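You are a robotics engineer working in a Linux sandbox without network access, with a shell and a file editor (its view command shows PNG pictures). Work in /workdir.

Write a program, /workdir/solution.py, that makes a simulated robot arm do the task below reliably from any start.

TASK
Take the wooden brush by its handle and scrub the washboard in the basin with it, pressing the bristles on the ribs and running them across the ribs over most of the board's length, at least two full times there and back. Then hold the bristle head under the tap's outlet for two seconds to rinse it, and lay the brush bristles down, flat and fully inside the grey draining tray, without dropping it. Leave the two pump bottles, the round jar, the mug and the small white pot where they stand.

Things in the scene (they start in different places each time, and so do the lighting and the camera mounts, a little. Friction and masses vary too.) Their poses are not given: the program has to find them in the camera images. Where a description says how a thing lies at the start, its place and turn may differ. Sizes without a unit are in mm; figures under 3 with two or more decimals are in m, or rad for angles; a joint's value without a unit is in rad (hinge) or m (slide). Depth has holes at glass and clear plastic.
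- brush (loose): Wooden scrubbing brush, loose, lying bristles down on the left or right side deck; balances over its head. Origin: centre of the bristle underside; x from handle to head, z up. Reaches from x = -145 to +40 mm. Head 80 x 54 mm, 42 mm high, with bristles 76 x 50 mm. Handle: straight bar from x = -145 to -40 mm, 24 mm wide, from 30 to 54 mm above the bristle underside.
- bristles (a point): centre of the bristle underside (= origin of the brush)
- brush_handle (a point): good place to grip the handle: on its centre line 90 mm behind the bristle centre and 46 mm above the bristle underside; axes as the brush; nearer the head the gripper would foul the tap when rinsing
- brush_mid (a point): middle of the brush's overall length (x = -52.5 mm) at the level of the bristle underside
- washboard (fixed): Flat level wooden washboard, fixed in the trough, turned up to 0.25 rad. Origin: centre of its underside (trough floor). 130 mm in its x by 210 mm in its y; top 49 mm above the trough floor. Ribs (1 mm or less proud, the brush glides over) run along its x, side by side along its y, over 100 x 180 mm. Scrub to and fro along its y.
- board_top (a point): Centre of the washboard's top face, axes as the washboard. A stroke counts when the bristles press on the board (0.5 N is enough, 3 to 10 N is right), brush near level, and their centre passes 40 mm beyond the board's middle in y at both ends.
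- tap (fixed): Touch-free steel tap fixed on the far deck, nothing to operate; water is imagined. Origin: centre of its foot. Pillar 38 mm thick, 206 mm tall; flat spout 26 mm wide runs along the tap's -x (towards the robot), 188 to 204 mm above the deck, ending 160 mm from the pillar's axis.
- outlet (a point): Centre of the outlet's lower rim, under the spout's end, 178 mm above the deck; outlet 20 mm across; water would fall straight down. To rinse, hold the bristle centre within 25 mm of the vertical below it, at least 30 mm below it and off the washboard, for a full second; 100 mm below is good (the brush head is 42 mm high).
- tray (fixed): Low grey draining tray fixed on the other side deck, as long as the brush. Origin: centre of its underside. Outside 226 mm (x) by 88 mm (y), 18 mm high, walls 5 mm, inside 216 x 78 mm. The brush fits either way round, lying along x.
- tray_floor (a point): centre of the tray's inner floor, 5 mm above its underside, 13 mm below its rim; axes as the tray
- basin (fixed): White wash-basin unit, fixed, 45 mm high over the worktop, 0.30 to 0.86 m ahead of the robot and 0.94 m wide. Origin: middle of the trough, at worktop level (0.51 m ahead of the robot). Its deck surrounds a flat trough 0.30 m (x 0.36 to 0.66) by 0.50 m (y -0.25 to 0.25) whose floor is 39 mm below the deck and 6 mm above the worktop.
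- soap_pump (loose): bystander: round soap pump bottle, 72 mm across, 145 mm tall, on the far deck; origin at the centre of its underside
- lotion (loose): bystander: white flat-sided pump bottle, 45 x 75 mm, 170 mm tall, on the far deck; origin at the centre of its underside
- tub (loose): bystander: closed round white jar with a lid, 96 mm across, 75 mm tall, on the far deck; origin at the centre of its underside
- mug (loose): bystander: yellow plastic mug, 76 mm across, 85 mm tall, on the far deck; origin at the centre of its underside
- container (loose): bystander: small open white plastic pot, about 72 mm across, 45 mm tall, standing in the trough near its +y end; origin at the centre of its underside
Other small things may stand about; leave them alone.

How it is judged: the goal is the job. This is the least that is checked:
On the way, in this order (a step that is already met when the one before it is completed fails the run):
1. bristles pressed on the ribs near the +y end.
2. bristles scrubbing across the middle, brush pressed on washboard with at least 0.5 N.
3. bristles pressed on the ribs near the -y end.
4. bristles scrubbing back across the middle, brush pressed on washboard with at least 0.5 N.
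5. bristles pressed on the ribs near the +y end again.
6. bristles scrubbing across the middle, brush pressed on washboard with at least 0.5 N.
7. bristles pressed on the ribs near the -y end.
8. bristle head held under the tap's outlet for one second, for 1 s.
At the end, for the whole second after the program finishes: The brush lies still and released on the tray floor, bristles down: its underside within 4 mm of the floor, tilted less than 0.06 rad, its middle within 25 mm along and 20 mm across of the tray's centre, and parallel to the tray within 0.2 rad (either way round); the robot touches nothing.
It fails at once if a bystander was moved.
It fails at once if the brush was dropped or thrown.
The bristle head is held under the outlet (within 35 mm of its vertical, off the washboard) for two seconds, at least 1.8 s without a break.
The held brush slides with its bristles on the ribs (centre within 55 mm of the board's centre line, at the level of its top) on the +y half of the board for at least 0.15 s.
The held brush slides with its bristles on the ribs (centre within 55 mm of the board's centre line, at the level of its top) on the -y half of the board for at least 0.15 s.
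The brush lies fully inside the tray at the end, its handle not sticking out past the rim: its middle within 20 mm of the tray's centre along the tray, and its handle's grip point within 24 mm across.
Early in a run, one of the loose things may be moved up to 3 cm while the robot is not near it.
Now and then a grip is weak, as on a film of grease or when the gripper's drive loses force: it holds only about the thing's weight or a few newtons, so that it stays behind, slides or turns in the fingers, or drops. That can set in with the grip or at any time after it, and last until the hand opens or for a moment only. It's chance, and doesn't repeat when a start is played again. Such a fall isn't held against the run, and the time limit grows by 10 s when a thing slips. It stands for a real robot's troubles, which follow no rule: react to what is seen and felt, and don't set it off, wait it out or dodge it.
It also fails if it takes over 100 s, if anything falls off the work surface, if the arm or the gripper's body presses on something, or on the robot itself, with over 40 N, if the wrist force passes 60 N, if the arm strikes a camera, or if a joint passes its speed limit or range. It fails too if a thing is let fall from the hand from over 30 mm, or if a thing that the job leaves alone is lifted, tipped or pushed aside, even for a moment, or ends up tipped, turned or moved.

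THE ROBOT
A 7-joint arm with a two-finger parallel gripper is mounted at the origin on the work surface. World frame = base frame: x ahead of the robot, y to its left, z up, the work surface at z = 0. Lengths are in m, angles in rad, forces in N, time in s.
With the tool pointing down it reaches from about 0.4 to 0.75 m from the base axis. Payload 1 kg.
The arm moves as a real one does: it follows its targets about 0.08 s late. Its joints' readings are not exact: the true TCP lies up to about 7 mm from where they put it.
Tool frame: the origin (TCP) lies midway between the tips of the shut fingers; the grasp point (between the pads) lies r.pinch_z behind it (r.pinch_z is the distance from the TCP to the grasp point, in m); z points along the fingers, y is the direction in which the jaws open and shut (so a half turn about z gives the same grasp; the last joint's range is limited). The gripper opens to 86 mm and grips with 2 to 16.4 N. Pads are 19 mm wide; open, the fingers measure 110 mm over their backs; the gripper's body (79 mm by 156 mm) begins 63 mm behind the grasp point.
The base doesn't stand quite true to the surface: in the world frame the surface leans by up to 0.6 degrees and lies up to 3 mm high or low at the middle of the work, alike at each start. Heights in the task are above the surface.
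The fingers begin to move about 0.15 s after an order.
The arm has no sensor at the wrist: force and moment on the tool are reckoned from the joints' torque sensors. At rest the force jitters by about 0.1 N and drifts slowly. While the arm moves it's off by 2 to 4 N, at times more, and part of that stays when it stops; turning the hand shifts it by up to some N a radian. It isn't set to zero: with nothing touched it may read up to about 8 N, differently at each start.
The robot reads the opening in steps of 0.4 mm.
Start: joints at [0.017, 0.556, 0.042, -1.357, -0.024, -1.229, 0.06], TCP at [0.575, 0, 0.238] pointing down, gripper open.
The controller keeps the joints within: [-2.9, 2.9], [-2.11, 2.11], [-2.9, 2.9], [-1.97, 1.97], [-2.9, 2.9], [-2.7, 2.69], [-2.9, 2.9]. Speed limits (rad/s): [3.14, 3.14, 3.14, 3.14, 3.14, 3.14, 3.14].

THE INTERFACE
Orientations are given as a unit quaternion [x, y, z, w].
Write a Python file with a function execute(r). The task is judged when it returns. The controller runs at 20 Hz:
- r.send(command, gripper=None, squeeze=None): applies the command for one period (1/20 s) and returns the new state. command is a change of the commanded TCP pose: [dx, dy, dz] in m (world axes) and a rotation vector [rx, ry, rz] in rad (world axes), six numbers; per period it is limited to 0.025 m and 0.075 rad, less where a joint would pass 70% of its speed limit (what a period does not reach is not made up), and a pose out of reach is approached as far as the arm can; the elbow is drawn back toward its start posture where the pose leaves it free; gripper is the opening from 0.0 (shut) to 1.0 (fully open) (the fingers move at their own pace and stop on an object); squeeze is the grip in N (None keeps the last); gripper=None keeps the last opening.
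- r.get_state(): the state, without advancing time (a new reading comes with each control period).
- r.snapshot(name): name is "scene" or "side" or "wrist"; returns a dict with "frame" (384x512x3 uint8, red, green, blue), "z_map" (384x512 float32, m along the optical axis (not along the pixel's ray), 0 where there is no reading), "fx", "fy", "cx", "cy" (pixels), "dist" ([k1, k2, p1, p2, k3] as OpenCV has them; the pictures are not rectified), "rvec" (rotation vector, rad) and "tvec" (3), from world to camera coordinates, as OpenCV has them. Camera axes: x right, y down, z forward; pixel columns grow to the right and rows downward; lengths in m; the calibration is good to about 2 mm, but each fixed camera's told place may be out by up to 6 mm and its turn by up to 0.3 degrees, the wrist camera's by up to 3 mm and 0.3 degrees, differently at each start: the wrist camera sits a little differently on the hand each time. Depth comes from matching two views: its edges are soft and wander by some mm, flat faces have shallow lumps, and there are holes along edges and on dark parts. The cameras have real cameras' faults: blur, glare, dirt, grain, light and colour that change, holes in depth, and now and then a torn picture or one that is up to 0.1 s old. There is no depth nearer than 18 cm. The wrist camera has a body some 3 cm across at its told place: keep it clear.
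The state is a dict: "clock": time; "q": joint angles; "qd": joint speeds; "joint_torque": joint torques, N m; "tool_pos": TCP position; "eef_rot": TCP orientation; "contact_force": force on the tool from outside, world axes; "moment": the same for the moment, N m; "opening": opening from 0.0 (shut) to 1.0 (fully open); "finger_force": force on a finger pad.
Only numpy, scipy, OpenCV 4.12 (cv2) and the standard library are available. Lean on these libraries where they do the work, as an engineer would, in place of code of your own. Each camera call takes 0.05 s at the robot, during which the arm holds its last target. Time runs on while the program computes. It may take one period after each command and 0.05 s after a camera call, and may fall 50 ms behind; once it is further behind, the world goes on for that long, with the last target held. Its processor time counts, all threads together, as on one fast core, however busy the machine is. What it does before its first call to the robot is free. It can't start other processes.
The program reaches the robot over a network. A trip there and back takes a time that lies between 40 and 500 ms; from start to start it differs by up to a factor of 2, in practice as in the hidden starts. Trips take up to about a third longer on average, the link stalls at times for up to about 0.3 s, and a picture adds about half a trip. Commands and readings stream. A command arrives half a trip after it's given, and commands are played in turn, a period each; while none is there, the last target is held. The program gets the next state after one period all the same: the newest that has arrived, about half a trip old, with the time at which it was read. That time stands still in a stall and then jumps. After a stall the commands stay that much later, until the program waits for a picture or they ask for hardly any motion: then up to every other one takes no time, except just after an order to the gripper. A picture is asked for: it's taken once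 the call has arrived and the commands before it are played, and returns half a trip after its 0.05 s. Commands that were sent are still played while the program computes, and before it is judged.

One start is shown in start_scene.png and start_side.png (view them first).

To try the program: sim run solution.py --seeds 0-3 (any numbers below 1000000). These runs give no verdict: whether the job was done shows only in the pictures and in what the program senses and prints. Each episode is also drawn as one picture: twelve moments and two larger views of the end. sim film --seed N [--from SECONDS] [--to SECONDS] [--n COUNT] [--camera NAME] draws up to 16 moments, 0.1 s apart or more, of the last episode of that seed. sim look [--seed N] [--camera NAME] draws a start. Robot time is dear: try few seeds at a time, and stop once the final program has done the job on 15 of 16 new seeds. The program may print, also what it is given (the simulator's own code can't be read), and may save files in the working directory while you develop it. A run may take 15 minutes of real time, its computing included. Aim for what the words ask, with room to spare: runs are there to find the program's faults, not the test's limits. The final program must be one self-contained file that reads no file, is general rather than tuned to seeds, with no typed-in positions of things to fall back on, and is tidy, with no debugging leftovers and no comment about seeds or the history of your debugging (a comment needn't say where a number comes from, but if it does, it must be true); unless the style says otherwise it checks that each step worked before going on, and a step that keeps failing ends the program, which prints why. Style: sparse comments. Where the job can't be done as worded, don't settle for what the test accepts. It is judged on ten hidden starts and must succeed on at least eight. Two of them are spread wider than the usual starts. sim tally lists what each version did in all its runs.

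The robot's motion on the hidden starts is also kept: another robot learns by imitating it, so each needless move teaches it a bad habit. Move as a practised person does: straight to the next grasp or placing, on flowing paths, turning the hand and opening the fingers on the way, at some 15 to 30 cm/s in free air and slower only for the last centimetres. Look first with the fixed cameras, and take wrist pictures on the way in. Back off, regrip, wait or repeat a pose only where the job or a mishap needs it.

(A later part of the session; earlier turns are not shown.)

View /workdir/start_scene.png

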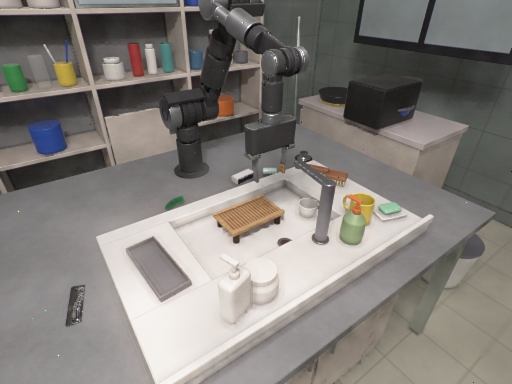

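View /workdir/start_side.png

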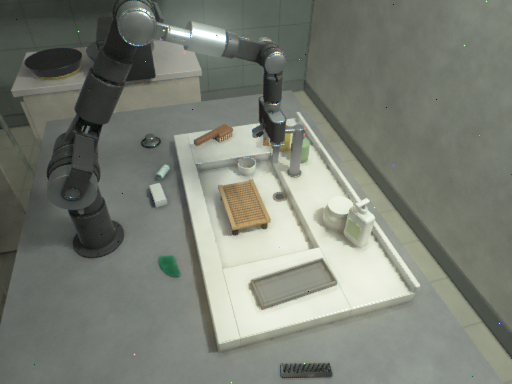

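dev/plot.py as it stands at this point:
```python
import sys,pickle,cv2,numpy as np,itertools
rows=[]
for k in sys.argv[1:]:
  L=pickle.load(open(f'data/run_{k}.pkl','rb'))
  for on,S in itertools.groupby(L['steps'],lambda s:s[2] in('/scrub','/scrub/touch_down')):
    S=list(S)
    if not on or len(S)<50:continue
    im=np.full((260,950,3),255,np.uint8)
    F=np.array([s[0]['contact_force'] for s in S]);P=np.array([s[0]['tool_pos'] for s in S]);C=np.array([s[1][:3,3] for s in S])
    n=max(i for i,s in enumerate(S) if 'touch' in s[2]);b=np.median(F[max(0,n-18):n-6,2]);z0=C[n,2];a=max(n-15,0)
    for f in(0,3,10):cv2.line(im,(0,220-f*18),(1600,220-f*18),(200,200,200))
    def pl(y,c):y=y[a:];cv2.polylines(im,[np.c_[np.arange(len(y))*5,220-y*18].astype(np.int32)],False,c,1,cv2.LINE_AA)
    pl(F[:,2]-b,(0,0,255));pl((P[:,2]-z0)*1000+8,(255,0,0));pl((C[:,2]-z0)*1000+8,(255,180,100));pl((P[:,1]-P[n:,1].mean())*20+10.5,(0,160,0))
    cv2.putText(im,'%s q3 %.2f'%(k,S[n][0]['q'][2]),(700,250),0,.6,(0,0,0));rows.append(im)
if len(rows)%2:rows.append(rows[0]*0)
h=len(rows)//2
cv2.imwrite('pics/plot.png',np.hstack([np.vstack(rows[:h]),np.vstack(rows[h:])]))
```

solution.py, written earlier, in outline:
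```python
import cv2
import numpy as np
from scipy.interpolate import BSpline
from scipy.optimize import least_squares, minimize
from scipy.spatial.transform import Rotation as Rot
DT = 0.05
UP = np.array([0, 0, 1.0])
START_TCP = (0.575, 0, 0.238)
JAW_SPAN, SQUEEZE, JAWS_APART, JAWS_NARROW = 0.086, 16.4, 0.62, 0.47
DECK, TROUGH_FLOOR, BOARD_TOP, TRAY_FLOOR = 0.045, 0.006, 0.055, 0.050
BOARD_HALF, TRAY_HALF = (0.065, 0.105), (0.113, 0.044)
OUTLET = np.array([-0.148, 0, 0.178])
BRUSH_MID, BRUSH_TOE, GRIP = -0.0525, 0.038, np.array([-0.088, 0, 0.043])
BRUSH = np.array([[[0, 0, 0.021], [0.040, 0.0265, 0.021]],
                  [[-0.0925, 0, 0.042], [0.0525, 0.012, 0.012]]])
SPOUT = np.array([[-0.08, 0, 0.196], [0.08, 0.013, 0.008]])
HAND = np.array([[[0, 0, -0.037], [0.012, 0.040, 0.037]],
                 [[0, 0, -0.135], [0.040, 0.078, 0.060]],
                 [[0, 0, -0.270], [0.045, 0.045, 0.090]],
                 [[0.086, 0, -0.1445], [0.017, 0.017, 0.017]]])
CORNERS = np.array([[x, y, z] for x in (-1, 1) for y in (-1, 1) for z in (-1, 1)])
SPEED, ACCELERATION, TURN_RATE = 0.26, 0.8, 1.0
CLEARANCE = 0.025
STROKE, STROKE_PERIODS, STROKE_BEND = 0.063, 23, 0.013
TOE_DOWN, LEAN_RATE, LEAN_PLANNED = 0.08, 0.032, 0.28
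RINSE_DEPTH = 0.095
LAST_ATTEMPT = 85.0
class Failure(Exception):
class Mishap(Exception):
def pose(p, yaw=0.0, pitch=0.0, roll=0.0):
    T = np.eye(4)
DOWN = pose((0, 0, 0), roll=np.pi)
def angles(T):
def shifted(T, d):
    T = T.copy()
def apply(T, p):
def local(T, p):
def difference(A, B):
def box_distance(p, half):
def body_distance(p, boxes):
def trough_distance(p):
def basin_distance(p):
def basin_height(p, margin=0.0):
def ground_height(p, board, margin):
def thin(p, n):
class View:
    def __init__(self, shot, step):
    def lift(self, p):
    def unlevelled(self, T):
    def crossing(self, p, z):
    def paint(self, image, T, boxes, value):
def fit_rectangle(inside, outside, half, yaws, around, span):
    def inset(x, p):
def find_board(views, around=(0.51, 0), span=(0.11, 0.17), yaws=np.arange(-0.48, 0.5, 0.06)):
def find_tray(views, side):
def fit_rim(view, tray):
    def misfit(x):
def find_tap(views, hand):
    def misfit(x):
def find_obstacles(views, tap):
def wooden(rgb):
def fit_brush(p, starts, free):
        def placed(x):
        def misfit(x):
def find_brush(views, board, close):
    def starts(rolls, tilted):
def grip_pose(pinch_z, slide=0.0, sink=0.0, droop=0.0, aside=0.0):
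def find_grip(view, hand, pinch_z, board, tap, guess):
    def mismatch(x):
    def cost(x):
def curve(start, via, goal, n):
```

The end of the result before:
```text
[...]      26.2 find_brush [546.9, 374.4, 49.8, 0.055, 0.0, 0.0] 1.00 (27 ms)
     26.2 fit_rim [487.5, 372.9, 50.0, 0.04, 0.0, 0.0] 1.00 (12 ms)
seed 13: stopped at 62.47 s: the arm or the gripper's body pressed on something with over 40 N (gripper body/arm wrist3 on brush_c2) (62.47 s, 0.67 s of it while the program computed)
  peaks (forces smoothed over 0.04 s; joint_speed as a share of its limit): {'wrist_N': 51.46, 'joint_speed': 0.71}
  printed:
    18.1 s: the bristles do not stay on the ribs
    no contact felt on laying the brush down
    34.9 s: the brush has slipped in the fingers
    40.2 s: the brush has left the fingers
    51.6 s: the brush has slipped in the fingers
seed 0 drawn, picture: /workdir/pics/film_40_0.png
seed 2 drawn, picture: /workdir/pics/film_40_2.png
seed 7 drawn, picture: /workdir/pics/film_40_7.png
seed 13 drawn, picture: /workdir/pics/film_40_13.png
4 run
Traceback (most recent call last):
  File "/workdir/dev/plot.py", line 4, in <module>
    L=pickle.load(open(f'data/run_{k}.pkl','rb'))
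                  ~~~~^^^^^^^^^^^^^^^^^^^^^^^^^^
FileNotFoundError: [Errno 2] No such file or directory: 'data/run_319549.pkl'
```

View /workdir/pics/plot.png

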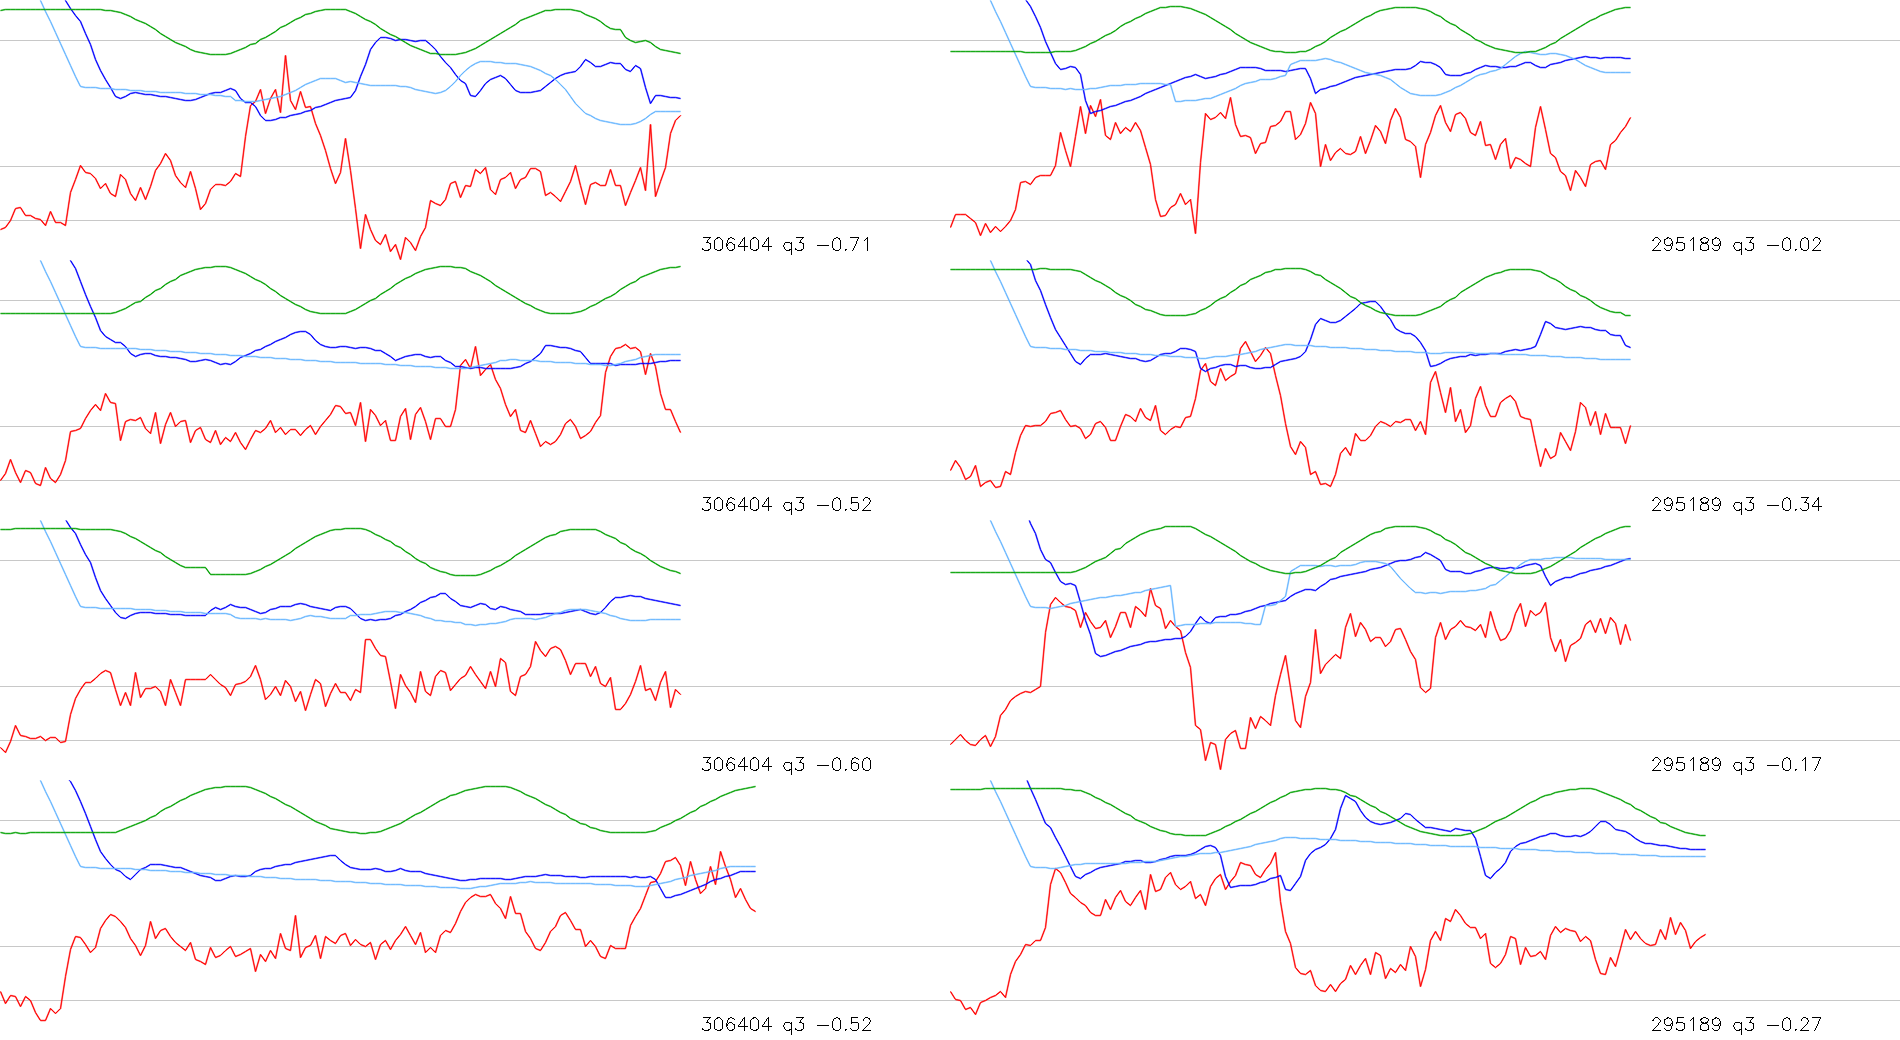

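```bash
cd /workdir; python3 dev/plot.py 302070 333505 322795; sim film --seed 13 --from 20 --to 62.4 --n 16 --camera side
```

View /workdir/pics/plot.png

View /workdir/pics/film_40_13.png

```text
picture: /workdir/pics/part_1_13.png
```

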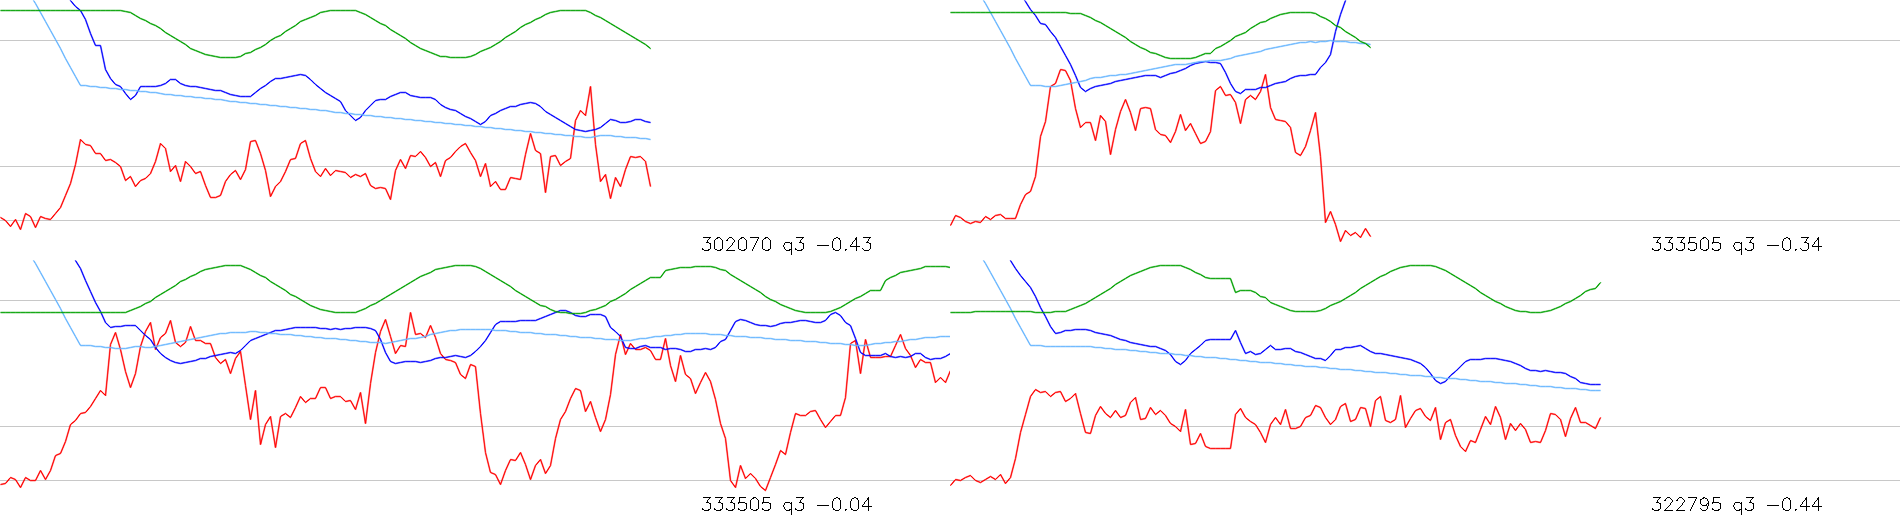

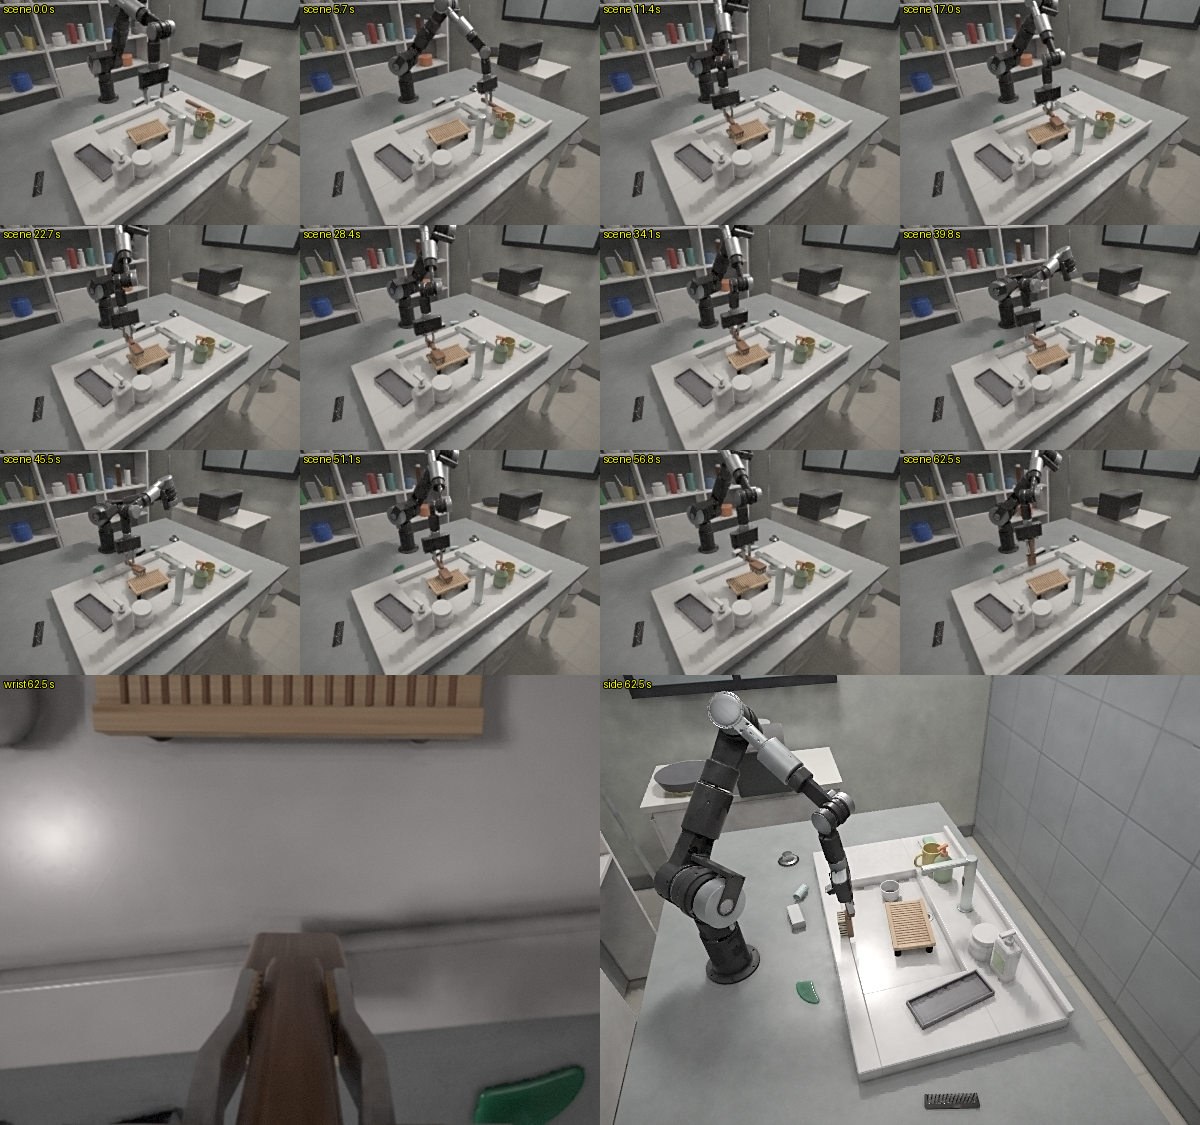

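```bash
cd /workdir; sim film --seed 13 --from 30 --to 37 --n 12 --camera side;sim film --seed 13 --from 56 --to 62.4 --n 12 --camera side
```

View /workdir/pics/part_2_13.png

View /workdir/pics/part_3_13.png

```text
picture: /workdir/pics/part_2_13.png
picture: /workdir/pics/part_3_13.png
```

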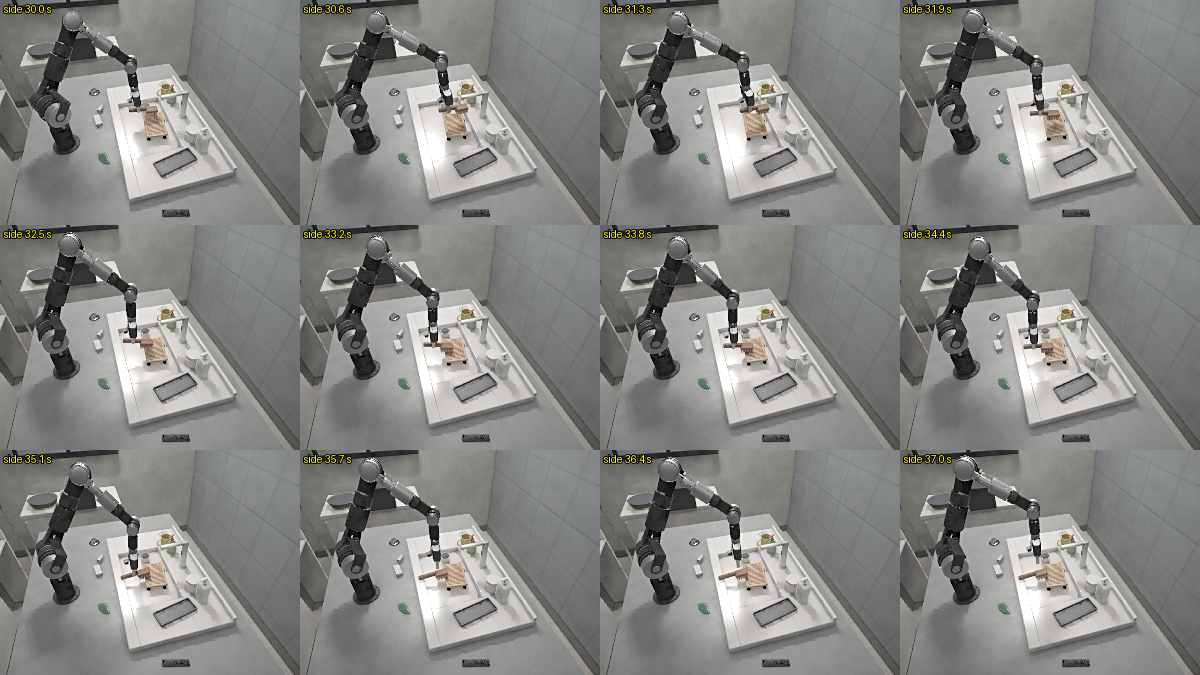

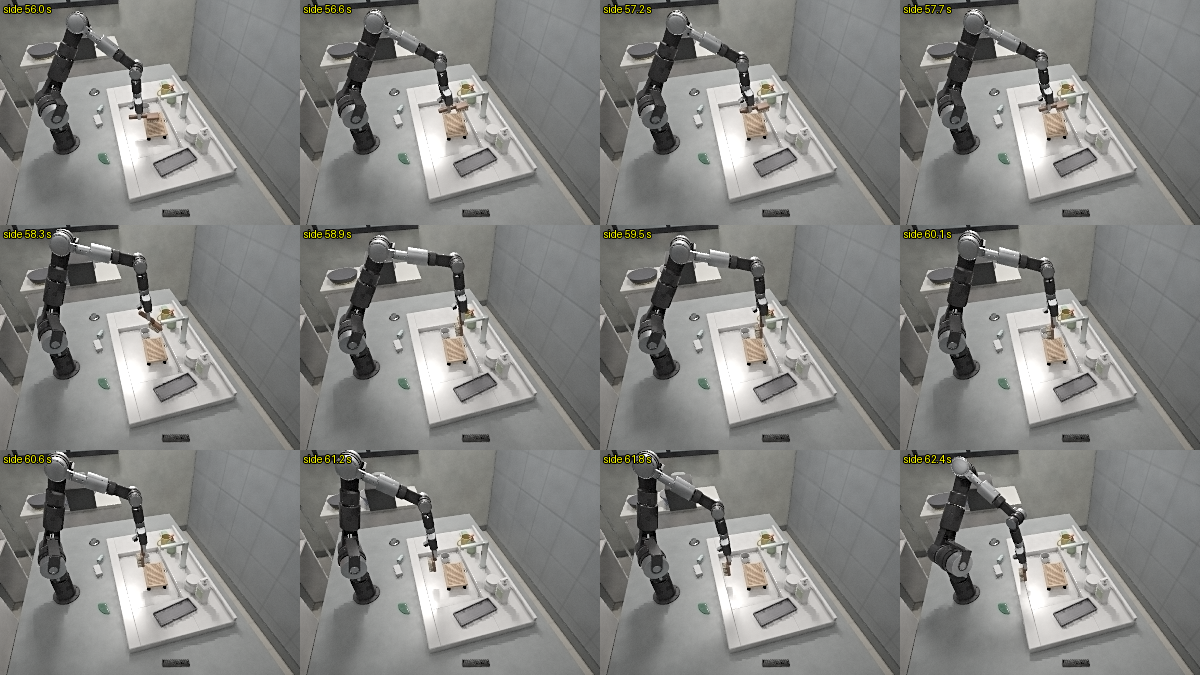

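```bash
cd /workdir; cat > dev/t4.py <<'E'
import sys,pickle,glob; sys.path.insert(0,'.')
import solution as S
from solution import *
np.set_printoptions(precision=3,suppress=True,linewidth=220)
def tool(s):
    T=np.eye(4);T[:3,:3]=Rot.from_quat(s['eef_rot']).as_matrix();T[:3,3]=s['tool_pos'];return T
items=[];fin=[]
for fn in sorted(glob.glob('data/run_*')):
    L=pickle.load(open(fn,'rb'));J=L['job']
    for n,x,st,tag in L['shots']:
        if n=='wrist' and tag=='/pick' and .2<st['opening']<.35:items.append((View(x,2),tool(st),J,-angles(tool(st)@DOWN)[1]))
    if L['shots'][-1][3]=='/stow':fin.append((L['shots'][-1][1],J))
print(np.array([i[3] for i in items]))
for hz,hw,tz,tw in((.042,.0265,.054,.012),(.0395,.027,.0515,.012),(.038,.027,.052,.0125),(.0385,.0265,.053,.012)):
    S.BRUSH=np.array([[[0,0,hz/2+.008],[.04,hw,hz/2-.008]],[[-.0925,0,(tz+.03)/2],[.0525,tw,(tz-.03)/2]]])
    R=np.array([np.r_[find_grip(v,T,.0115,J['board'],J['tap'],(0,0,t,0))]-(0,0,t,0,0) for v,T,J,t in items])
    print(hz,hw,tz,tw,'mean',R.mean(0)*(1e3,1e3,1,1e3,1),'sd',R.std(0)*(1e3,1e3,1,1e3,1));print(R[:,2])
ims=[]
for x,J in fin:
    v=View(x,2);im=x['frame'][...,::-1].copy()
    tr=fit_rim(v,J['tray'])[0]
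    for T,c,h in((v.unlevelled(J['brush']),(0,0,.042),(.04,.027,0)),(v.unlevelled(J['brush']),(-.0925,0,.054),(.0525,.012,0)),(v.unlevelled(tr),(0,0,.013),(.113,.044,0))):
        q=local(v.eye,apply(T,c+CORNERS*h))@v.K.T;cv2.polylines(im,[cv2.convexHull(np.int32(q[:,:2]/q[:,2:]))],True,(0,255,0))
    ims.append(im)
cv2.imwrite('pics/z.png',np.hstack(ims))
E
python3 dev/t4.py
```

View /workdir/pics/z.png

```text
[-0.    -0.001 -0.    -0.001  0.299  0.3   -0.003 -0.    -0.002 -0.001 -0.001 -0.002 -0.    -0.    -0.001  0.12   0.12   0.12 ]
0.042 0.0265 0.054 0.012 mean [-3.197  1.29   0.053 -0.658  0.986] sd [2.556 0.766 0.038 0.693 0.003]
[0.049 0.034 0.037 0.039 0.183 0.118 0.029 0.022 0.054 0.056 0.062 0.041 0.032 0.018 0.051 0.059 0.029 0.034]
0.0395 0.027 0.0515 0.012 mean [-3.711  1.023  0.055 -0.701  0.986] sd [2.67  1.091 0.035 0.736 0.003]
[0.049 0.043 0.076 0.027 0.183 0.082 0.033 0.024 0.055 0.06  0.054 0.045 0.039 0.026 0.058 0.057 0.031 0.054]
0.038 0.027 0.052 0.0125 mean [-4.285  2.072  0.027 -0.688  0.984] sd [2.157 1.516 0.027 0.744 0.002]
[ 0.015 -0.001  0.005  0.021  0.084  0.081 -0.007 -0.002  0.038  0.055  0.029  0.061  0.016  0.007  0.017  0.046  0.003  0.01 ]
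0.0385 0.0265 0.053 0.012 mean [-3.744  0.51   0.017 -0.632  0.986] sd [2.264 1.015 0.038 0.692 0.002]
[ 0.012 -0.003  0.004  0.012  0.146  0.069 -0.015 -0.02   0.041  0.023  0.01   0.035 -0.016 -0.007  0.004  0.021 -0.016  0.002]
```

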